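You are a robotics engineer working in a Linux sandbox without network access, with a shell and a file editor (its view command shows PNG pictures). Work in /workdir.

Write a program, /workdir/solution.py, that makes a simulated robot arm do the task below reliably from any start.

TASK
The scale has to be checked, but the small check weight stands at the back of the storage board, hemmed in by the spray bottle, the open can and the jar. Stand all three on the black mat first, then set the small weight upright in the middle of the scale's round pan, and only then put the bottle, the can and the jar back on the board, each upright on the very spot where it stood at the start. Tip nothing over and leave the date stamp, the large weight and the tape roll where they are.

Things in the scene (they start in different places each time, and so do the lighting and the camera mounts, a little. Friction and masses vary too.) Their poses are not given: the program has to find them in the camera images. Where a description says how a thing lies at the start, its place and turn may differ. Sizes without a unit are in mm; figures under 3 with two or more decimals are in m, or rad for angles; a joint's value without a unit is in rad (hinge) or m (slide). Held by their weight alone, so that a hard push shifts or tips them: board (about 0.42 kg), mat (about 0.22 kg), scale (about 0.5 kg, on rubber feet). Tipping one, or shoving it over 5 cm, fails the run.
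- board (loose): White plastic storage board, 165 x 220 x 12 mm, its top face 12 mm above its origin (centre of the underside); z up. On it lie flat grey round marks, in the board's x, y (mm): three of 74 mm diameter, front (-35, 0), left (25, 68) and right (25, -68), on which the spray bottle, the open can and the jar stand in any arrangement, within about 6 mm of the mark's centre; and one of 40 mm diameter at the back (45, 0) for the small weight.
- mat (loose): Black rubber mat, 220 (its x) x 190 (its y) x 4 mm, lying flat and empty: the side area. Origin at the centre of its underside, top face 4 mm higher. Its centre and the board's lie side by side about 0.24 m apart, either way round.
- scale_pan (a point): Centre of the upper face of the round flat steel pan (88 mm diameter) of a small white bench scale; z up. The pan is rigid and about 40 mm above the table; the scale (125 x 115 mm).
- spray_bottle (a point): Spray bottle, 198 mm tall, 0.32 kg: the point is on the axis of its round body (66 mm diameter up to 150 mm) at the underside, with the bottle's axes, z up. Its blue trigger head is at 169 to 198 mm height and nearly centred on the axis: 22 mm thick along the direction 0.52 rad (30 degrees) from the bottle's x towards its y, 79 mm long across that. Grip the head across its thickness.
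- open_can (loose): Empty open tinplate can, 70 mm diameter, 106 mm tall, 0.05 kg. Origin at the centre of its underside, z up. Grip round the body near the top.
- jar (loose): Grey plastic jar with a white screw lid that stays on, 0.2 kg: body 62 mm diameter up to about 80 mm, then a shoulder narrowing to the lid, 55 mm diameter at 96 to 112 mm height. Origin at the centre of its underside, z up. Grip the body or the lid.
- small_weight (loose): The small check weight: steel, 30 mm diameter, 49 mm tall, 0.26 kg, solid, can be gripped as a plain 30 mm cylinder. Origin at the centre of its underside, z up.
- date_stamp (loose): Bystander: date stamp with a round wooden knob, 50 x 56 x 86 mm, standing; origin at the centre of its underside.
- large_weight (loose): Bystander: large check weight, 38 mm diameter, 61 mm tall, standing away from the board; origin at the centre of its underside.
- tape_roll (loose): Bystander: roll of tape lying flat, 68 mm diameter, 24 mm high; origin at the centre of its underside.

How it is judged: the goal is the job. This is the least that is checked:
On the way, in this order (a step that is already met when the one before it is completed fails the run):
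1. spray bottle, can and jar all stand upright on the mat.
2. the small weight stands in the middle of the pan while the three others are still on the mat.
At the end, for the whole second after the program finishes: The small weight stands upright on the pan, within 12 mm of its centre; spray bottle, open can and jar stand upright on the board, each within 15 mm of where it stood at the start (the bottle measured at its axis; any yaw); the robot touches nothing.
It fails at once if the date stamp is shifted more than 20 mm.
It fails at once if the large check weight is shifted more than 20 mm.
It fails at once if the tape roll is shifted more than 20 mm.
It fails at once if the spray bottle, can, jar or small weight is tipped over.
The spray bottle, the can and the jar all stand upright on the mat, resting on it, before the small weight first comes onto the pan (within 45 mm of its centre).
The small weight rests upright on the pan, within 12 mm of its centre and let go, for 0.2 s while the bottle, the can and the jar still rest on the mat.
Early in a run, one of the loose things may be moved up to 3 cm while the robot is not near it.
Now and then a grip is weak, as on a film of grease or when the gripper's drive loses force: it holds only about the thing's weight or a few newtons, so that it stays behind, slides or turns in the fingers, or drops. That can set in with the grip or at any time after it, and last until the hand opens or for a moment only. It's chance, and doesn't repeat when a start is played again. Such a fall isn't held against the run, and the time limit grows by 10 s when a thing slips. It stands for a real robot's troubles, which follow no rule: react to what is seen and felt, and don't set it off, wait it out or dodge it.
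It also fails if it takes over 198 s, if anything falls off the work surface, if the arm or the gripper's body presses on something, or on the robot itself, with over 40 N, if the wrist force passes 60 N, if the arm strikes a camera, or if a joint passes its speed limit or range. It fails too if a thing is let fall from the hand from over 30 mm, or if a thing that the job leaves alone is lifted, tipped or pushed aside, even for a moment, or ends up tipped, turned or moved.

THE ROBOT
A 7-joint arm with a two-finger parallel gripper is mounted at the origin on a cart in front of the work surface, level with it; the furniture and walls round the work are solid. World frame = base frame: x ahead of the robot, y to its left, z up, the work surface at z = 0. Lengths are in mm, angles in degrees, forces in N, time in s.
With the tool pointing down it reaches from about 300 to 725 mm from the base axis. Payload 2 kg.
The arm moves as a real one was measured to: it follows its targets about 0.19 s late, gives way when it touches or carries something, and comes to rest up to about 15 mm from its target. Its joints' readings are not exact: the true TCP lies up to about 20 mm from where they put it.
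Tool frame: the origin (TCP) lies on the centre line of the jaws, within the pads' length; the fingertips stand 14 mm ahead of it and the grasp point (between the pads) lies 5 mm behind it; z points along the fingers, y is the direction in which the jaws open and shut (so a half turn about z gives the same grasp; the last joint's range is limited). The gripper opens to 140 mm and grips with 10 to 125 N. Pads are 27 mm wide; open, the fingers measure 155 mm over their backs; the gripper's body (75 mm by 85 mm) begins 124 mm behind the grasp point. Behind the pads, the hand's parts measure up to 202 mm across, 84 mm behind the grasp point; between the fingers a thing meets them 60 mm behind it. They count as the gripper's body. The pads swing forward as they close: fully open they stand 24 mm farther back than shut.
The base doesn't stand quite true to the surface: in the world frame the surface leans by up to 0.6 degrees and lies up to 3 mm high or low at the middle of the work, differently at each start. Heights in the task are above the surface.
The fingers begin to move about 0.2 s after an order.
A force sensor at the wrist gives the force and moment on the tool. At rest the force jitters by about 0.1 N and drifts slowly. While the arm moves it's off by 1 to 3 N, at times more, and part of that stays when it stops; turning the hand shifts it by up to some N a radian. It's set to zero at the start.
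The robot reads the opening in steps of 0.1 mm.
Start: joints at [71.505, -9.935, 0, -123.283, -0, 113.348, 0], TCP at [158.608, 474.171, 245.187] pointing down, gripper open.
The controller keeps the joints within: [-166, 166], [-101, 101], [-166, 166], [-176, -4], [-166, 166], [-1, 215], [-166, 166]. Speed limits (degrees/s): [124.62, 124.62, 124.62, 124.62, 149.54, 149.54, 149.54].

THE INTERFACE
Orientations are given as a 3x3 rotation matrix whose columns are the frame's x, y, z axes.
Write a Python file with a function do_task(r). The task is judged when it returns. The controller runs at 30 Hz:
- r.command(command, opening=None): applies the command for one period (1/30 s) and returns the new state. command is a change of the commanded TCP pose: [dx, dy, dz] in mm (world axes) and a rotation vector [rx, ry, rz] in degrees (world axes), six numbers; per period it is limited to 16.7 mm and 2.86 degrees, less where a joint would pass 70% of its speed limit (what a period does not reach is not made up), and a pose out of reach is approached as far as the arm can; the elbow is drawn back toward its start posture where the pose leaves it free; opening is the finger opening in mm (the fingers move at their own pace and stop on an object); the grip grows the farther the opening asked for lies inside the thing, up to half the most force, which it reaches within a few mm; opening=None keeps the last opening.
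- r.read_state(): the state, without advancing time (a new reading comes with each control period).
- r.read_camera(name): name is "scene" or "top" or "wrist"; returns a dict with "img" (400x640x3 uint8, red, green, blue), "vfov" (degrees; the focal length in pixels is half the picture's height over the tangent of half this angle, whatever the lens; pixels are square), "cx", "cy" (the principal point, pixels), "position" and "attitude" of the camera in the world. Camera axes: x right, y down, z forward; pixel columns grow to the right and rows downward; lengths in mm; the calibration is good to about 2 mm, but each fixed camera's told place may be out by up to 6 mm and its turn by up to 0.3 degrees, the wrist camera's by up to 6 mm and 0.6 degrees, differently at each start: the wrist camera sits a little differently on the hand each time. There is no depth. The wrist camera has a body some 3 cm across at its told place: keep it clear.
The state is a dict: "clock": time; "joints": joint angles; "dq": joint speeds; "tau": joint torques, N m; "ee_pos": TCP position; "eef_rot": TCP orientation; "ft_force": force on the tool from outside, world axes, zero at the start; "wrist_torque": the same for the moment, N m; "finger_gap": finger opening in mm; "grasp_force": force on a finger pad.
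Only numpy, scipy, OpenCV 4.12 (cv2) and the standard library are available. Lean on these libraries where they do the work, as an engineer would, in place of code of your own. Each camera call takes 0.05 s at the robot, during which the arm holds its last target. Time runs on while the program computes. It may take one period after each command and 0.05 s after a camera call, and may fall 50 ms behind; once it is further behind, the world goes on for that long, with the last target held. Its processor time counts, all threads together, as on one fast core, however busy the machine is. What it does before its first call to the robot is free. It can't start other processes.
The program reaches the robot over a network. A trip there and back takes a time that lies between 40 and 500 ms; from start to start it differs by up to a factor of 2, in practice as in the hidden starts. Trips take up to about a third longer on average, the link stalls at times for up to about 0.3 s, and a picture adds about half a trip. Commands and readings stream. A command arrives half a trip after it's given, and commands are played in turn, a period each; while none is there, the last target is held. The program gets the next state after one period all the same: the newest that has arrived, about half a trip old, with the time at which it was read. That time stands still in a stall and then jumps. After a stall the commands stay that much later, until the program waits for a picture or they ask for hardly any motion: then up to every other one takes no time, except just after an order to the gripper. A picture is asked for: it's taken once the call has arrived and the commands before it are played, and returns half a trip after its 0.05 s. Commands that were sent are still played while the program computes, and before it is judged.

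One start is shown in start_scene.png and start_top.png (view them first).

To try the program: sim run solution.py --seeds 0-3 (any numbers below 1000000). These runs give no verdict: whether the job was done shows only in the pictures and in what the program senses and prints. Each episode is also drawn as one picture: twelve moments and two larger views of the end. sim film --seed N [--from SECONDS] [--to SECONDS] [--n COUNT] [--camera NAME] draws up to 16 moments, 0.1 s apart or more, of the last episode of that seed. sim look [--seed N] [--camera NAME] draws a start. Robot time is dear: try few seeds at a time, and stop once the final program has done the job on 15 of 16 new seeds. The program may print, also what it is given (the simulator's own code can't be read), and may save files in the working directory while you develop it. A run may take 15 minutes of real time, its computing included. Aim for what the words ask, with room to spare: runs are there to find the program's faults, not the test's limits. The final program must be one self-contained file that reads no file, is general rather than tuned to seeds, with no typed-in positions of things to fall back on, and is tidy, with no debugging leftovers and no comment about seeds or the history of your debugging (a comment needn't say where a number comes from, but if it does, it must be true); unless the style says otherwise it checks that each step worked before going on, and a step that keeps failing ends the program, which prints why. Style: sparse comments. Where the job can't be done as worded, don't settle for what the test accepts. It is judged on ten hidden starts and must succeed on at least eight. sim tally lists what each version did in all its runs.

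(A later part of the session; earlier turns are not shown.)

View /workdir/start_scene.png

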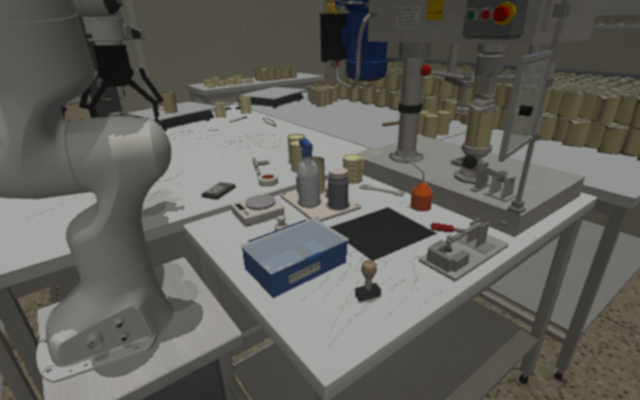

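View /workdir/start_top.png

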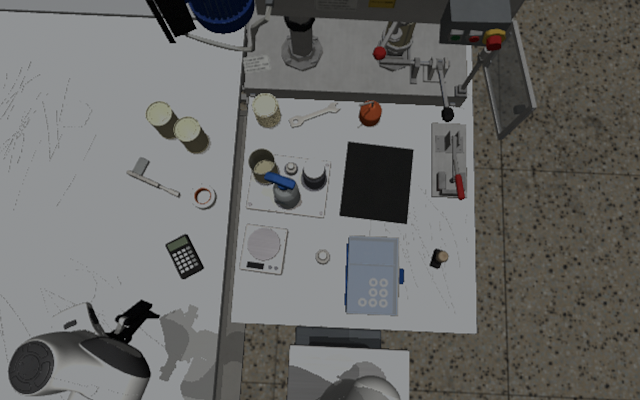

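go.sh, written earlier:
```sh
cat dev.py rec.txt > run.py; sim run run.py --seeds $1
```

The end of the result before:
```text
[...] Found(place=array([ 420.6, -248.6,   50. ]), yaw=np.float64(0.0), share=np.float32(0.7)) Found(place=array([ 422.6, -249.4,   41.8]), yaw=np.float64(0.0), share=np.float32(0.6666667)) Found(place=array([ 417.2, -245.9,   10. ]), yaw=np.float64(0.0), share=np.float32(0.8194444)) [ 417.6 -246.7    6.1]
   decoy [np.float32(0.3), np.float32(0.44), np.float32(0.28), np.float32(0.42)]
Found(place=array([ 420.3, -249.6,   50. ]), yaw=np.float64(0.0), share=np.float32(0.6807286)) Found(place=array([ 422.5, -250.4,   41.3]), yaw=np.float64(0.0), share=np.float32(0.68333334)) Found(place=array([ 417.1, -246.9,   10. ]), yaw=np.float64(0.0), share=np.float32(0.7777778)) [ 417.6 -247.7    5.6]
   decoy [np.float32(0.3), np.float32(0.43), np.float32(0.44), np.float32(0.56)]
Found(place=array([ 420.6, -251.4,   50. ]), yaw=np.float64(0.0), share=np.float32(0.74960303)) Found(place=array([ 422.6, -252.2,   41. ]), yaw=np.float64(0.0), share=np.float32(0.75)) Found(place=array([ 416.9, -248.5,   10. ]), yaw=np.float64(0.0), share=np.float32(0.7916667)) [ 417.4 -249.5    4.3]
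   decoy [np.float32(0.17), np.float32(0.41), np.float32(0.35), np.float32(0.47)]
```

```bash
cd /workdir; sh go.sh 1-4 > o1.txt; cut -c1-170 o1.txt
```

```text
seed 1: ran (120.04 s, 1.43 s of it while the program computed)
  peaks (forces smoothed over 0.04 s; joint_speed as a share of its limit): {'wrist_N': 10.49, 'joint_speed': 0.59}
  printed:
    fingers [5.1 1.4 2.2] 0.18 1.0
       spray bottle [616.   30.8  12. ] -177 0.5
       can [559.9 -42.9  12. ] 0 0.64
       jar [ 628.9 -104.4   12. ] 0 0.61
    mat [599.5 212.3   0. ] [620.9 196.7   9.7] -1.8 0.99 pan [403.6 155.7   0. ] 0.94
       spray bottle [627.9  12.6  21.7] -173 0.42
       can [575.2 -62.1  21.7] 0 0.89
       jar [ 641.6 -123.3   21.7] 0 0.46
      see spray bottle [628.8  13.   21.7] moved [ 0.9  0.4 -0. ] -176 0.43 zfit [ 11.8   2.6 -25. ] 0.8 7.2
      mat [ -9.5 -24.2   0. ] -0.0 0.59
      trim [-1.1 -4.1  6.3] [ 0.4 -4.   1.3] 8.8
      trim [-1.2 -0.3  6.2] [-0.6 -3.9  6.5] 9.7
      trim [-2.1 -0.7  1.3] [-1.6 -4.3  6.9] 10.5
      grip 18.759999999999998 63.97419936060032 [-0.1  0.  -2.5]
      lifted [2.3 4.3 0.8] [-0.5 -0.1 -2.9]
      trim [ 3.8 -8.1  2.3] [ 3.4 -0.8  7.3] 15.5
      trim [-0.1  3.2  2.5] [4.1 0.3 7.5] 16.4
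      down spray bottle [ 1.  -4.1 -0. ] 10.4 18.0
      see spray bottle [661.4 208.1  13.7] moved [-0.6 -2.4  0. ] -177 0.42 zfit [  9.    1.5 -20. ] 0.75 20.1
      result spray bottle [ 0.4 -6.5  0. ]
      yaws -22.5 15.0 33.0
      see can [572.7 -59.9  21.7] moved [-2.5  2.2  0. ] 0 0.83 zfit [ 1.4 -0.1 -3.3] 0.81 22.4
      mat [-3.6  0.3  0. ] 0.4 0.5
      yaws -15.0 7.5 35.0
      trim [-0.1  3.3  5.7] [1.4 3.1 0.7] 24.1
      trim [-0.5 -1.2  5.8] [0.9 2.3 5.6] 25.0
      trim [-2.  -1.3  2.1] [-0.5  2.2  6.9] 25.8
      grip 66.732 65.8184830895334 [-0.7  0.2 -1.3]
      lifted [ 2.9  1.9 -1.8] [-0.5  0.4 -0.4]
      trim [ 4.  -7.3  3.3] [ 5.6 -0.4  2.5] 31.0
      trim [-0.3  2.1  3.7] [5.5 1.4 2.9] 31.8
      down can [ 1.5 -2.1 -2.9] 6.9 33.2
      see can [555.6 216.1  13.7] moved [ 3.1 -1.   0. ] 0 0.64 zfit [ 1.9  1.1 -5.7] 0.97 35.4
      result can [ 4.6 -3.1  0. ]
      yaws 75.0 75.0 30.0
      see jar [ 640.2 -122.    21.7] moved [-1.5  1.3  0. ] 0 0.58 zfit [ 0.2  0.8 -3.7] 0.62 38.3
      mat [ 4.2 -5.   0. ] 0.2 0.32
      yaws 75.0 75.0 30.0
      trim [0.6 0.6 6.4] [2.  0.3 1.4] 40.0
      trim [-0.  -0.6  6.5] [ 1.4 -0.8  6.9] 40.8
      trim [-1.4 -1.4  2.8] [ 0.1 -1.7  8.7] 41.6
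      grip 51.188 63.933863416314125 [ 0.1  0.2 -2.1]
      lifted [ 5.2  0.3 -0.9] [-0.1  0.  -1.7]
      trim [ 3.3 -9.3  3.4] [ 5.5 -2.5  5.9] 47.1
      trim [0.6 1.  3.7] [ 5.8 -0.8  6.1] 47.9
      down jar [-0.8 -1.4 -1.3] 8.5 49.4
      see jar [605.3 122.8  13.7] moved [-0.5 -0.7  0. ] 0 0.94 zfit [ 0.4  1.1 -4.7] 0.99 51.5
      result jar [-1.3 -2.1  0. ]
    shifts [array([ 12.9, -17.8,   9.7]), array([ 12.8, -17. ,   9.7]), array([ 11.3, -17.6,   9.7])]
      yaws 37.5 37.5 35.0
      see small weight [651.  -54.3  21.7] moved [-3.7 -0.7  0. ] 0 0.7 zfit [-0.3 -1.3  5.4] 0.63 54.2
      mat [ 2.8 -1.6  0. ] -0.4 0.41
      yaws 37.5 37.5 37.0
      trim [-0.   1.7  5.8] [1.4 1.6 0.8] 56.0
      trim [-0.2  0.4  5.9] [1.3 0.2 5.9] 56.8
      trim [-2.1 -0.5  1.6] [-0.6 -0.6  6.6] 57.6
      grip 27.202 62.8826233651489 [-0.4  0.1 -2.6]
      lifted [ 2.7  1.7 -1.8] [-0.2  0.1 -2.8]
      pan [419.2 144.3   9.7] [2.9 7.6 0. ] 0.66
      trim [ 0.3 -2.4  0.6] [3.9 2.5 4.2] 64.7
      trim [-1.8  3.5  0.4] [2.7 0.6 4. ] 65.5
      trim [ 1.3 -4.3  0.7] [ 2.1 -0.   4.3] 66.4
      trim [-0.6  1.7  0.8] [ 2.2 -0.8  4.4] 67.2
      down small weight [-1.5 -2.  -1.1] 9.9 68.8
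      see small weight [420.3 140.3  49.7] moved [ 2.6 -2.   0. ] 0 0.58 zfit [ 1.3  1.6 -7. ] 0.67 70.9
      pan [419.6 144.1   9.7] [ 0.4 -0.2  0. ] 0.85
      result small weight [ 0.7 -3.7  0. ]
      yaws 75.0 75.0 31.0
      see jar [605.2 122.9  13.7] moved [-0.1  0.1  0. ] 0 0.96 zfit [ 0.4  1.1 -4.5] 0.99 73.4
      mat [3.1 6.  0. ] -0.1 0.48
      yaws 75.0 75.0 31.0
      trim [-0.3  0.1  6. ] [1.2 0.4 1. ] 75.0
      trim [-0.2 -0.6  6. ] [ 1.3 -0.3  6.1] 75.8
      trim [-1.6 -1.4  1.9] [-0.1 -1.1  7.1] 76.6
      grip 51.188 63.331838473677635 [ 0.   0.4 -2. ]
      lifted [ 3.7  1.  -0.1] [ 0.1 -0.1 -1.6]
      trim [6.4 7.6 3.7] [8.8 1.3 6.2] 81.7
      trim [ 0.9 -1.8  3. ] [ 9.4 -0.9  5.5] 82.5
      down jar [-1.4  3.2 -0.7] 7.5 84.0
      see jar [ 639.6 -116.1   21.7] moved [0.9 2.6 0. ] 0 0.6 zfit [ 0.2  1.  -4.8] 0.64 86.2
      result jar [-0.5  5.9  0. ]
      yaws 15.0 -22.5 34.0
      see can [556.  217.5  13.7] moved [0.5 1.3 0. ] 0 0.6 zfit [ 1.5 -0.3 -6. ] 0.92 89.1
      mat [-1.2  2.1  0. ] -0.2 0.77
      yaws 15.0 -22.5 34.0
      trim [ 0.6 -1.8  5.8] [ 2.  -1.2  0.8] 90.8
      trim [ 0.2 -1.   5.9] [ 1.6 -0.5  5.9] 91.6
      trim [-1.5 -0.9  1.9] [-0.1 -0.3  6.9] 92.4
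      grip 66.732 64.93320201464485 [-0.3  0.2 -0.1]
      lifted [3.1 1.3 0. ] [-0.1 -0.2  0. ]
      trim [-0.7 11.   2.1] [2.7 4.8 1.2] 97.6
      trim [-2.3 -1.7  2.5] [0.6 2.1 1.7] 98.5
      trim [1.4 3.5 6.3] [-2.6  2.8  5.5] 99.3
      trim [ 0.3 -3.7  6.3] [-1.5  1.1  5.5] 100.1
      down can [-4.1  4.2 -3. ] 3.6 101.5
      see can [569.4 -57.8  21.7] moved [ 0.9 -2.1  0. ] 0 0.76 zfit [ 1.4 -0.5 -3. ] 0.82 103.5
      result can [-3.3  2.1  0. ]
      see spray bottle [662.5 207.1  13.7] moved [ 1.1 -1.  -0. ] -177 0.42 zfit [ 10.3   1.6 -21.8] 0.8 105.9
      mat [ 3.2 -2.9  0. ] -0.3 0.91
      trim [-1.3  1.3  6.5] [0.2 1.8 1.5] 107.6
      trim [-2.   3.1  6.3] [-0.5  3.6  6.9] 108.4
      trim [-2.3  0.3  0.7] [-2.9  4.   6.6] 109.2
      grip 18.759999999999998 63.70058487238566 [-0.1  0.2 -1.5]
      lifted [ 2.2 -4.7  1.5] [ 0.   0.1 -2.8]
      trim [-2.8 14.   4.1] [-1.2  5.1  9.2] 114.0
      trim [-2.5  0.4  4.5] [-3.2  4.7  9.6] 115.0
      down spray bottle [ 0.8  0.4 -0.5] 9.4 116.5
      see spray bottle [630.7  17.8  21.7] moved [ 1.1  4.3 -0. ] -177 0.42 zfit [ 10.5   2.5 -23.1] 0.78 118.6
      result spray bottle [ 1.9  4.7 -0. ]
    done
    TAG 84263
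seed 2: ran (118.71 s, 1.46 s of it while the program computed)
  peaks (forces smoothed over 0.04 s; joint_speed as a share of its limit): {'wrist_N': 10.08, 'joint_speed': 0.63}
  printed:
    fingers [0.7 5.  0.1] -0.31 1.0
       spray bottle [622.2 105.9  12. ] 153 0.53
       can [567.8 179.   12. ] 0 0.85
       jar [631. 240.  12.] 0 0.82
    mat [610.8 -65.4   0. ] [616.9 -79.3   8.6] -6.6 1.0 pan [424. 232.   0.] 0.72
       spray bottle [625.7  98.   20.6] 152 0.41
       can [575.  171.3  20.6] 0 0.99
       jar [637.  231.3  20.6] 0 0.97
      see spray bottle [625.6  95.7  20.6] moved [-0.1 -2.3  0. ] 153 0.4 zfit [ 10.8  -4.  -24.2] 0.75 7.7
      mat [2.  3.7 0. ] -0.4 0.74
      trim [ 0.1 -3.8  6.4] [ 1.5 -3.6  1.4] 9.4
      trim [-0.5 -0.2  6.4] [ 1.  -3.6  6.8] 10.2
      trim [-1.4 -0.7  1.5] [ 0.1 -4.1  7.4] 11.0
      grip 18.894000000000002 64.11014222826651 [-0.1 -0.1 -3.2]
      lifted [4.8 3.7 0.4] [-0.2  0.1 -2.8]
      trim [2.  5.3 2.6] [ 2.8 -0.2  7.6] 16.1
      trim [-0.2 -5.3  2.9] [ 3.7 -1.8  7.8] 16.8
      down spray bottle [ 1.6  6.4 -1.2] 9.6 18.4
      see spray bottle [ 665.4 -120.5   12.6] moved [-1.2 -0.3 -0. ] 153 0.4 zfit [ 11.3  -3.9 -25.9] 0.73 20.6
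      result spray bottle [ 0.5  6.1 -0. ]
      yaws 22.5 -7.5 33.0
      see can [573.4 172.1  20.6] moved [-1.6  0.9  0. ] 0 0.9 zfit [ 0.1  0.  -0.3] 0.9 23.0
      mat [-1.   3.2  0. ] 0.1 0.7
      yaws 22.5 -7.5 34.0
      trim [ 0.3 -2.2  5.7] [ 1.8 -1.7  0.7] 24.7
      trim [ 0. -1.  6.] [ 1.5 -0.6  5.9] 25.4
      trim [-1.7 -0.5  2.2] [-0.2 -0.   7.1] 26.2
      grip 66.86600000000001 65.77661106981779 [-0.7 -0.4 -0.9]
      lifted [ 4.2 -1.6 -0.8] [-0.2 -0.1  0.1]
      trim [ 0.2 11.1  2.1] [3.  4.2 1.3] 31.5
      trim [-2.2  1.4  2.7] [0.9 4.5 1.8] 32.4
      down can [-0.3  0.8 -5.1] 4.2 33.7
      see can [ 556.4 -111.9   12.6] moved [ 1.7 -2.6  0. ] 0 0.62 zfit [ 1.9  0.7 -5.5] 1.0 36.2
      result can [ 1.5 -1.8  0. ]
      yaws -82.5 -82.5 35.0
      see jar [635.8 232.4  20.6] moved [-1.2  1.1  0. ] 0 0.97 zfit [ 0.  -0.3 -1. ] 0.99 39.2
      mat [1.6 0.  0. ] 0.1 0.39
      yaws -82.5 -82.5 35.0
      trim [1.  1.9 6.8] [2.4 2.4 1.8] 40.9
      trim [0.5 3.  6.7] [2.  3.5 7.6] 41.6
      trim [-1.7  0.4  1.2] [0.3 3.7 7.8] 42.5
      grip 51.456 63.63314665853977 [-0.2  0.  -2.2]
      lifted [ 4.9  0.2 -1.7] [-0.2 -0.2 -2.6]
      trim [ 3.4 11.2  4.1] [6.3 4.6 6.6] 47.8
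      trim [ 2.3 -0.7  4.4] [8.2 3.  6.8] 48.6
      down jar [-2.   1.2 -3.3] 9.0 50.1
      see jar [621.4 -21.9  12.6] moved [-0.3  1.7  0. ] 0 1.0 zfit [ 0.1 -0.5 -1.7] 1.0 52.2
      result jar [-2.3  2.9  0. ]
    shifts [array([  3.4, -10.2,   8.6]), array([ 5.6, -6.9,  8.6]), array([ 4.8, -7.6,  8.6])]
      yaws 0.0 0.0 58.0
      see small weight [650.5 166.7  20.6] moved [-1.9  3.2  0. ] 0 0.6 zfit [-1.3 -0.1  3.5] 0.63 55.2
      mat [0.6 0.6 0. ] 0.2 0.69
      yaws 0.0 0.0 60.0
      trim [0.1 1.8 6.2] [1.5 2.2 1.2] 56.9
      trim [-0.5  3.4  6.4] [0.9 3.8 6.7] 57.7
      trim [-2.1  0.6  1.2] [-1.1  4.3  6.9] 58.5
      grip 27.336 63.03729649633169 [-0.4 -0.  -2.6]
      lifted [ 2.4 -1.6  0.2] [-0.4 -0.1 -2.8]
      pan [440.9 256.7   8.6] [10.8 32.5  0. ] 0.73
      trim [2.9 4.3 2.2] [6.1 8.8 5.8] 65.3
      trim [-0.1  0.3  1.8] [5.7 8.5 5.3] 66.1
      down small weight [ 0.6 -0.1 -2.1] 8.5 67.7
      see small weight [442.5 255.9  48.6] moved [ 1.  -0.6  0. ] 0 0.62 zfit [ 1.2  0.3 -3.9] 0.62 69.7
      pan [441.4 256.9   8.6] [0.5 0.2 0. ] 0.75
      result small weight [ 1.2 -1.   0. ]
      yaws -82.5 -82.5 35.0
      see jar [621.3 -21.7  12.6] moved [-0.1  0.2  0. ] 0 1.0 zfit [ 0.1 -0.5 -1.7] 1.0 72.7
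      mat [-0.2 -4.5  0. ] 0.2 0.67
      yaws -82.5 -82.5 36.0
      trim [1.  3.  6.6] [2.5 2.9 1.6] 74.3
      trim [ 0.9 -2.3  7. ] [3.4 0.6 7.6] 75.1
      trim [-1.8 -3.2  1.1] [ 0.7 -0.3  7.7] 75.9
      trim [-1.7  2.8  0.8] [-2.8 -0.5  7.3] 76.7
      grip 51.188 63.52197468280792 [ 0.1  0.2 -2.1]
      lifted [ 1.4  2.4 -0.8] [-0.1 -0.1 -2.7]
      trim [ 8.2 -4.8  4.8] [9.4 1.6 7.3] 81.7
      trim [0.3 1.6 4.1] [9.4 3.4 6.6] 82.5
      down jar [-3.1 -3.8  1.7] 8.9 83.9
      see jar [632.2 226.7  20.6] moved [-0.5 -1.9  0. ] 0 0.94 zfit [-0.  -0.1 -0.5] 0.96 86.0
      result jar [-3.6 -5.7  0. ]
      yaws -15.0 37.5 31.0
      see can [ 556.4 -111.7   12.6] moved [0.  0.3 0. ] 0 0.67 zfit [ 2.   0.5 -5.7] 1.0 88.9
      mat [-3.2 -1.5  0. ] 0.1 0.77
      yaws -15.0 37.5 31.0
      trim [0.4 4.2 5.6] [1.9 3.9 0.6] 90.5
      trim [-0.5 -0.1  5.7] [1.3 3.2 5.4] 91.3
      trim [-1.8  0.1  2.3] [0.  3.4 6.9] 92.1
      grip 66.86600000000001 64.69790803072101 [ 0.6  0.  -0.6]
      lifted [ 2.9 -0.3 -0.2] [-0.  -0.2 -0.5]
      trim [ 4.6 -7.2  2.8] [ 7.2 -1.   1.9] 97.2
      trim [0.7 2.6 3.3] [7.5 2.  2.4] 98.0
      trim [-0.3  1.3  2.7] [7.5 2.7 1.8] 98.8
      down can [ 1.  -1.8  0.5] 7.0 100.2
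      see can [574.8 174.5  20.6] moved [0.4 4.3 0. ] 0 0.96 zfit [ 0.2  0.2 -0.7] 0.96 102.3
      result can [1.4 2.4 0. ]
      see spray bottle [ 666.  -121.4   12.6] moved [ 0.6 -0.9 -0. ] 153 0.42 zfit [ 11.3  -3.7 -24.5] 0.72 104.7
      mat [ 2.3 -2.8  0. ] -0.1 0.93
      trim [-1.1 -0.9  6.6] [ 0.3 -1.1  1.6] 106.3
      trim [-1.7 -3.2  6.5] [-0.3 -3.4  7.1] 107.1
      trim [-2.1  0.7  0.7] [-2.5 -3.   6.8] 107.9
      grip 18.759999999999998 64.33366734534502 [ 0.3 -0.1 -1.5]
      lifted [3.6 3.  1.2] [-0.4  0.2 -2.7]
      trim [  0.8 -10.8   4.2] [ 0.6 -2.8  9.3] 112.9
      trim [-1.7  1.3  4.4] [-0.7 -2.2  9.4] 113.7
      down spray bottle [ 0.4 -2.6  0.6] 10.4 115.2
      see spray bottle [625.   88.2  20.6] moved [-1.  -4.9  0. ] 152 0.4 zfit [ 11.1  -4.3 -25.5] 0.73 117.3
      result spray bottle [-0.6 -7.5  0. ]
    done
    TAG 56970
seed 3: ran (119.8 s, 1.7 s of it while the program computed)
  peaks (forces smoothed over 0.04 s; joint_speed as a share of its limit): {'wrist_N': 9.84, 'joint_speed': 0.66}
  printed:
    fingers [0.7 0.4 3.5] 0.15 1.0
       spray bottle [544.8 -47.4  12. ] 135 0.6
       can [ 607.  -115.1   12. ] 0 0.65
       jar [602.9  21.8  12. ] 0 0.78
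    mat [578.  199.7   0. ] [594.9 195.8  10.4] -5.3 0.98 pan [ 399.5 -224.2    0. ] 0.92
       spray bottle [550.  -54.2  22.4] 133 0.4
       can [ 614.1 -122.1   22.4] 0 0.77
       jar [609.4  12.4  22.4] 0 0.32
      yaws 45.0 45.0 24.0
      see jar [608.7  15.6  22.4] moved [-0.7  3.3  0. ] 0 0.36 zfit [  2.9   1.9 -16.7] 0.51 7.9
      mat [-18.8  -4.6   0. ] 0.3 0.52
      yaws 52.5 52.5 26.0
      trim [-0.5 -4.9  5.9] [ 1.  -4.9  0.9] 9.6
      trim [-0.6 -0.3  6. ] [ 0.5 -4.5  6. ] 10.4
      trim [-2.  -0.9  1.7] [-0.9 -5.1  6.9] 11.2
      grip 51.054 63.80012087523937 [ 0.2 -0.  -3. ]
      lifted [ 2.5  0.2 -1.4] [ 0.1  0.  -2.9]
      trim [ 5.7 -6.6  4.4] [7.1 0.1 6.9] 16.2
      trim [2.2 1.5 4.7] [8.8 1.7 7.2] 17.0
      down jar [-2.5 -2.8  0.9] 7.8 18.4
      see jar [631.6 228.5  14.4] moved [ 2.4 -0.2  0. ] 0 0.62 zfit [ 0.6  1.  -6.1] 0.6 20.6
      result jar [-0.1 -3.   0. ]
      see spray bottle [549.4 -52.1  22.4] moved [-0.7  2.  -0. ] 136 0.42 zfit [  7.8  -7.5 -25.7] 0.83 23.4
      mat [-2.9 -3.2  0. ] -0.0 0.44
      trim [0.1 0.9 5.8] [1.6 0.8 0.8] 25.1
      trim [0.1 0.8 5.8] [1.6 0.6 5.7] 25.9
      trim [-1.2  0.7  2.8] [0.3 0.6 7.7] 26.6
      grip 18.626 63.81702609160129 [-0.  -0.2 -3.4]
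      lifted [ 3.3 -1.  -0.1] [ 0.2 -0.4 -3.4]
      trim [ 4.8 -1.9  2.5] [3.6 2.9 7.4] 32.1
      down spray bottle [-5.2  0.2  0.5] 12.6 33.6
      see spray bottle [517.4 239.2  14.4] moved [ 0.5 -2.   0. ] 136 0.5 zfit [  7.1  -5.2 -19.3] 0.77 35.8
      result spray bottle [-4.7 -1.8  0. ]
      yaws -82.5 -82.5 31.0
      see can [ 612.6 -120.2   22.4] moved [-1.5  1.8  0. ] 0 0.78 zfit [ 0.5 -0.5 -3.4] 0.76 38.6
      mat [ 4.  -4.1  0. ] 0.3 0.14
      yaws -82.5 -82.5 31.0
      trim [1.1 2.1 6.4] [2.6 1.8 1.4] 40.2
      trim [0.8 0.2 6.8] [ 2.3 -0.1  7.3] 41.1
      trim [-1.4 -1.   1.2] [ 0.1 -1.3  7.5] 41.9
      grip 66.464 65.76700699042703 [-0.3 -0.  -1.4]
      lifted [ 6.4  2.3 -1.2] [-0.  -0.3 -0.7]
      trim [ 3.5 -7.8  3.7] [ 5.5 -1.4  2.8] 47.2
      trim [0.8 1.3 3.9] [6.2 0.1 3.1] 48.0
      down can [-0.6 -2.  -3.1] 6.6 49.4
      see can [572.4 139.9  14.4] moved [ 1.1 -1.4  0. ] 0 0.68 zfit [-0.6 -1.5 -5.9] 0.88 51.4
      result can [ 0.5 -3.5  0. ]
    shifts [array([ 4.6, -4.7, 10.4]), array([ 5.6, -5.1, 10.4]), array([ 5.8, -6.1, 10.4])]
      yaws 0.0 0.0 75.0
      see small weight [631.1 -49.4  22.4] moved [-0.   3.9  0. ] 0 0.58 zfit [-7.7 -0.3 22.3] 0.57 54.5
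      mat [-8.4 -1.8  0. ] 0.6 0.51
      yaws 0.0 0.0 72.0
      trim [-0.   2.4  5.9] [1.5 2.3 0.9] 56.2
      trim [-0.   2.1  5.9] [1.5 2.  5.9] 57.0
      trim [-1.9  1.9  1.7] [-0.4  1.8  6.7] 57.8
      grip 27.202 63.10656242072582 [ 0.  -0.2 -2.9]
      lifted [ 1.9 -1.3  0.2] [-0.1 -0.2 -2.9]
      pan [ 404.7 -232.8   10.4] [-1.4 -1.6  0. ] 0.46
      trim [-0.9  1.4  0.5] [ 1.5 -4.2  4.1] 64.8
      down small weight [-0.8 -0.9 -6.7] 6.0 66.3
      see small weight [ 402.6 -236.2   50.4] moved [-1.2 -2.5  0. ] 0 0.55 zfit [  2.6   0.6 -11.9] 0.75 68.6
      pan [ 404.2 -233.9   10.4] [-0.5 -1.2  0. ] 0.51
      result small weight [-1.6 -2.3  0. ]
      yaws -90.0 -90.0 34.0
      see can [572.8 139.5  14.4] moved [ 0.4 -0.4  0. ] 0 0.64 zfit [-0.9 -1.7 -6.5] 0.91 71.8
      mat [3.1 6.3 0. ] -0.4 0.45
      yaws -82.5 -82.5 34.0
      trim [ 2.3 -2.2  6.5] [ 3.8 -1.8  1.5] 73.5
      trim [0.8 3.1 7.3] [4.2 1.6 7.8] 74.3
      trim [-4.  -0.3  1.6] [0.4 2.1 8.3] 75.2
      trim [-4.3  0.3 -0.2] [-7.8  2.   6.5] 76.0
      grip 66.598 63.958263509266544 [ 0.1  0.  -0.3]
      lifted [ 1.2 -1.9 -0.7] [-0.1 -0.2 -0.3]
      trim [5.9 9.5 3.5] [8.5 2.7 2.6] 81.2
      trim [ 1.6 -1.1  3.2] [9.6 0.8 2.3] 82.1
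      down can [-1.3  1.9 -1.8] 6.1 83.5
      see can [ 606.6 -117.5   22.4] moved [-4.8  0.8  0. ] 0 0.79 zfit [ 0.3 -0.5 -3.3] 0.83 85.6
      result can [-6.   2.8  0. ]
      see spray bottle [517.7 238.5  14.4] moved [ 0.3 -0.7  0. ] 136 0.5 zfit [  7.1  -5.3 -19.9] 0.77 88.3
      mat [2.9 1.5 0. ] -0.6 0.8
      trim [ 2.  -2.1  6. ] [ 3.3 -1.5  1. ] 90.0
      trim [ 1.7 -1.6  6.2] [ 3.1 -1.   6.3] 90.8
      trim [ 0.4 -1.8  3.1] [ 1.8 -1.2  8.5] 91.5
      trim [-0.8 -2.   0.8] [ 0.6 -1.4  8.8] 92.4
      grip 18.492 63.51128443144262 [-0.1 -0.2 -3.2]
      lifted [4.2 1.9 0.3] [-0.2  0.  -2.3]
      trim [2.8 1.1 1.3] [ 3.5 -2.4  6.2] 98.0
      trim [ 1.  -0.7  1.7] [ 6.2 -2.6  6.6] 98.8
      down spray bottle [ 1.2 -0.2 -1.1] 10.4 100.4
      see spray bottle [548.6 -49.9  22.4] moved [-2.   2.4  0. ] 136 0.4 zfit [  8.8  -6.7 -24.9] 0.85 102.8
      result spray bottle [-0.8  2.2  0. ]
      yaws 45.0 45.0 24.0
      see jar [631.6 228.5  14.4] moved [ 0. -0.  0.] 0 0.54 zfit [ 0.6  1.1 -6.5] 0.57 105.5
      mat [3.2 2.2 0. ] -0.1 0.51
      yaws 45.0 45.0 24.0
      trim [-1.2  1.9  6.3] [0.2 2.4 1.3] 107.1
      trim [-1.8  3.8  6.5] [-0.4  4.3  6.9] 107.9
      trim [-2.5  0.1  0.9] [-2.6  3.9  6.8] 108.6
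      grip 51.188 63.48772309720516 [ 0.3  0.1 -2.9]
      lifted [ 5.3 -2.5 -0.4] [ 0.2  0.  -2.1]
      trim [-2.3 10.8  3.6] [1.2 4.4 6.1] 113.7
      trim [-2.1  0.1  4.4] [-0.4  3.6  6.9] 114.5
      down jar [-1.7  0.8 -1.9] 7.9 116.0
      see jar [604.3  21.3  22.4] moved [-2.6  4.9  0. ] 0 0.36 zfit [-1.1 -1.   6.7] 0.43 118.3
      result jar [-4.4  5.6  0. ]
    done
    TAG 61068
seed 4: ran (118.98 s, 1.2 s of it while the program computed)
  peaks (forces smoothed over 0.04 s; joint_speed as a share of its limit): {'wrist_N': 10.67, 'joint_speed': 0.68}
  printed:
    fingers [ 0.1 -0.7 -3.7] 0.42 1.0
       spray bottle [556.2 199.   12. ] 59 0.62
       can [620.5 257.6  12. ] 0 0.65
       jar [609.1 121.3  12. ] 0 0.76
    mat [578.4 -55.7   0. ] [588.6 -55.   11.9] -5.0 1.0 pan [388.5 252.    0. ] 0.78
       spray bottle [572.3 192.3  23.9] 59 0.42
       can [639.2 249.7  23.9] 0 0.71
       jar [626.1 113.5  23.9] 0 0.46
      yaws -52.5 -52.5 30.0
      see jar [624.4 114.2  23.9] moved [-1.7  0.7  0. ] 0 0.51 zfit [ 0.6 -1.  -6.4] 0.57 7.9
      mat [0.2 6.  0. ] -0.2 0.68
      yaws -52.5 -52.5 29.0
      trim [ 1.  -2.7  6.5] [ 2.4 -2.4  1.5] 9.5
      trim [ 1.  -2.7  6.7] [ 2.5 -2.5  7.3] 10.3
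      trim [-0.7 -3.2  1.1] [ 0.7 -2.9  7.4] 11.0
      trim [-1.5  0.9  1.1] [-0.9 -2.8  7.4] 11.8
      grip 51.188 63.9249973744154 [ 0.4  0.5 -1.9]
      lifted [ 2.3  1.7 -0.7] [ 0.2  0.5 -1.8]
      trim [3.3 4.2 3.3] [ 6.  -0.8  5.8] 16.5
      trim [ 1.8 -2.7  3.5] [ 8.1 -2.8  6. ] 17.3
      down jar [-1.   2.7 -1. ] 7.3 18.7
      see jar [635.6 -96.4  15.9] moved [ 0.1 -0.6  0. ] 0 0.61 zfit [ 0.4 -0.5 -3.8] 0.64 20.8
      result jar [-0.8  2.2  0. ]
      see spray bottle [574.  191.6  23.9] moved [ 1.8 -0.7  0. ] 59 0.37 zfit [  3.2   8.1 -21.9] 0.77 23.7
      mat [2.7 0.4 0. ] 0.0 0.65
      trim [ 0.2 -2.9  5.9] [ 1.7 -2.4  0.9] 25.4
      trim [-0.1 -1.7  6.1] [ 1.3 -1.3  6.1] 26.1
      trim [-1.6 -1.3  2.1] [-0.2 -0.8  7.3] 26.9
      grip 18.894000000000002 64.01383048419814 [ 0.2  0.2 -2.4]
      lifted [ 4.6 -0.6  0.6] [-0.2 -0.1 -2.4]
      trim [2.8 4.4 1.2] [ 3.2 -0.7  6.1] 32.3
      down spray bottle [-3.7 -4.1 -0.3] 11.3 33.8
      see spray bottle [524.4 -89.9  15.9] moved [-1.5  2.3 -0. ] 59 0.52 zfit [  2.7   6.7 -16.7] 0.77 36.2
      result spray bottle [-5.2 -1.8 -0. ]
      yaws 75.0 75.0 36.0
      see can [637.5 251.6  23.9] moved [-1.7  1.9  0. ] 0 0.68 zfit [ 0.5  1.5 -3.7] 0.71 39.0
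      mat [-2.8  3.2  0. ] -0.4 0.29
      yaws 75.0 75.0 36.0
      trim [-1.2  2.1  6.2] [0.2 2.7 1.2] 40.7
      trim [-1.8  3.8  6.5] [-0.5  4.4  6.8] 41.4
      trim [-2.2 -0.   0.9] [-2.4  3.8  6.7] 42.2
      grip 66.86600000000001 65.9561884846812 [ 0.5  0.2 -0.9]
      lifted [ 7.2 -0.3 -0.2] [ 0.4 -0.  -0.6]
      trim [-1.5 10.1  2.7] [2.4 4.  1.9] 47.5
      trim [-2.  -0.6  2.9] [0.7 2.9 2. ] 48.3
      down can [-1.1  2.  -3.3] 5.5 49.6
      see can [596.8   4.5  15.9] moved [2.  3.3 0. ] 0 0.83 zfit [-0.2  0.9 -4.6] 0.84 51.8
      result can [0.8 5.3 0. ]
    shifts [array([17.8, -7.3, 11.9]), array([17. , -6. , 11.9]), array([15.3, -7.1, 11.9])]
      yaws 0.0 0.0 56.0
      see small weight [651.4 180.8  23.9] moved [-0.9 -0.5  0. ] 0 0.6 zfit [ 0.8  0.2 -2.8] 0.58 54.8
      mat [-2.4  2.4  0. ] 0.1 0.75
      yaws 0.0 0.0 56.0
      trim [-0.1  1.4  6. ] [1.3 1.8 1. ] 56.3
      trim [-0.3  1.4  5.9] [1.2 1.8 6. ] 57.2
      trim [-2.1  0.9  1.4] [-0.6  1.3  6.6] 58.0
      grip 27.336 63.126152493059635 [ 0.4  0.2 -2.7]
      lifted [ 1.7 -0.3  0.2] [ 0.3  0.6 -2.4]
      pan [405.6 251.3  11.9] [0.1 7.1 0. ] 0.76
      trim [-0.3  0.4  1. ] [2.4 5.2 4.6] 64.4
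      down small weight [ 0.8  0.3 -1.4] 8.6 66.0
      see small weight [407.4 251.3  51.9] moved [ 0.9 -0.3  0. ] 0 0.65 zfit [ 2.7 -0.2 -8.1] 0.58 68.0
      pan [406.1 251.   11.9] [ 0.4 -0.3  0. ] 0.96
      result small weight [1.3 0.3 0. ]
      yaws 75.0 75.0 40.0
      see can [596.6   4.7  15.9] moved [-0.2  0.2  0. ] 0 0.86 zfit [-0.1  0.7 -4.1] 0.79 71.1
      mat [-0.8 -3.7  0. ] 0.2 0.64
      yaws 75.0 75.0 40.0
      trim [0.1 2.7 5.8] [1.6 2.7 0.8] 72.6
      trim [0.  1.  6.4] [1.5 1.  6.3] 73.5
      trim [-1.4 -0.5  2.5] [ 0.1 -0.5  7.9] 74.2
      grip 67.0 64.17933323249308 [-0.  -0.  -0.9]
      lifted [ 6.1  1.8 -0.5] [ 0.3 -0.5 -0.2]
      trim [ 4.4 -7.3  3.4] [ 6.7 -0.4  2.5] 79.6
      trim [1.2 0.8 3.9] [7.5 0.5 3.1] 80.4
      down can [-1.  -2.6 -1.8] 4.8 81.7
      see can [636.1 248.3  23.9] moved [-0.4 -0.7  0. ] 0 0.66 zfit [ 0.5  1.1 -2.9] 0.7 83.9
      result can [-1.4 -3.3  0. ]
      see spray bottle [526.2 -89.3  15.9] moved [1.8 0.6 0. ] 59 0.52 zfit [  3.2   6.4 -16.9] 0.8 86.5
      mat [-0.4 -4.9  0. ] 0.1 0.74
      trim [-0.4 -0.6  5.6] [ 1.  -0.9  0.6] 88.1
      trim [-0.5 -0.5  5.5] [ 1.  -0.8  5.3] 88.9
      trim [-1.4 -0.3  3.5] [ 0.1 -0.5  7.9] 89.7
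      trim [-2.9 -0.   0.8] [-1.4 -0.3  8.2] 90.4
      grip 18.759999999999998 63.76232190057635 [ 0.1  0.2 -2.8]
      lifted [ 4.7 -1.8  0.7] [-0.  -0.2 -2.5]
      trim [ 5.  -7.1  1.4] [ 4.6 -0.3  6.3] 95.9
      trim [0.9 2.8 2.1] [5.9 1.6 7.1] 96.7
      trim [1.1 0.9 2.2] [7.3 2.2 7.2] 97.4
      down spray bottle [ 1.9 -1.1 -0.2] 10.3 99.0
      see spray bottle [573.2 190.8  23.9] moved [-2.7  0.3  0. ] 60 0.35 zfit [  3.3   6.5 -17.6] 0.73 101.2
      result spray bottle [-0.8 -0.8  0. ]
      yaws -52.5 -52.5 27.0
      see jar [635.6 -96.1  15.9] moved [-0.   0.3  0. ] 0 0.71 zfit [ 0.4 -0.5 -3.6] 0.72 104.2
      mat [0.2 1.1 0. ] -0.4 0.65
      yaws -52.5 -52.5 27.0
      trim [0.2 1.  6.4] [1.7 0.7 1.4] 105.8
      trim [-0.1 -1.1  6.8] [ 1.4 -1.3  7.2] 106.6
      trim [-2.2 -2.4  1. ] [-0.8 -2.7  7.2] 107.4
      trim [-1.7  0.8  1. ] [-3.2 -2.6  7.2] 108.1
      grip 51.322 63.508613258600235 [ 0.1  0.5 -1.9]
      lifted [ 3.4  1.7 -0. ] [ 0.7  1.  -1. ]
      trim [ 2.3 -8.3  1.4] [ 4.5 -1.7  3.9] 113.0
      trim [0.1 1.1 2.3] [ 4.8 -1.2  4.8] 113.9
      down jar [-1.  -3.  -0.8] 8.9 115.3
      see jar [622.6 108.3  23.9] moved [-0.9 -2.8  0. ] 0 0.51 zfit [-0.3  0.4  2.7] 0.5 117.5
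      result jar [-1.8 -5.9  0. ]
    done
    TAG 83200
seed 1 drawn, picture: /workdir/pics/film_9_1.png
seed 2 drawn, picture: /workdir/pics/film_9_2.png
seed 3 drawn, picture: /workdir/pics/film_9_3.png
seed 4 drawn, picture: /workdir/pics/film_9_4.png
4 run
```

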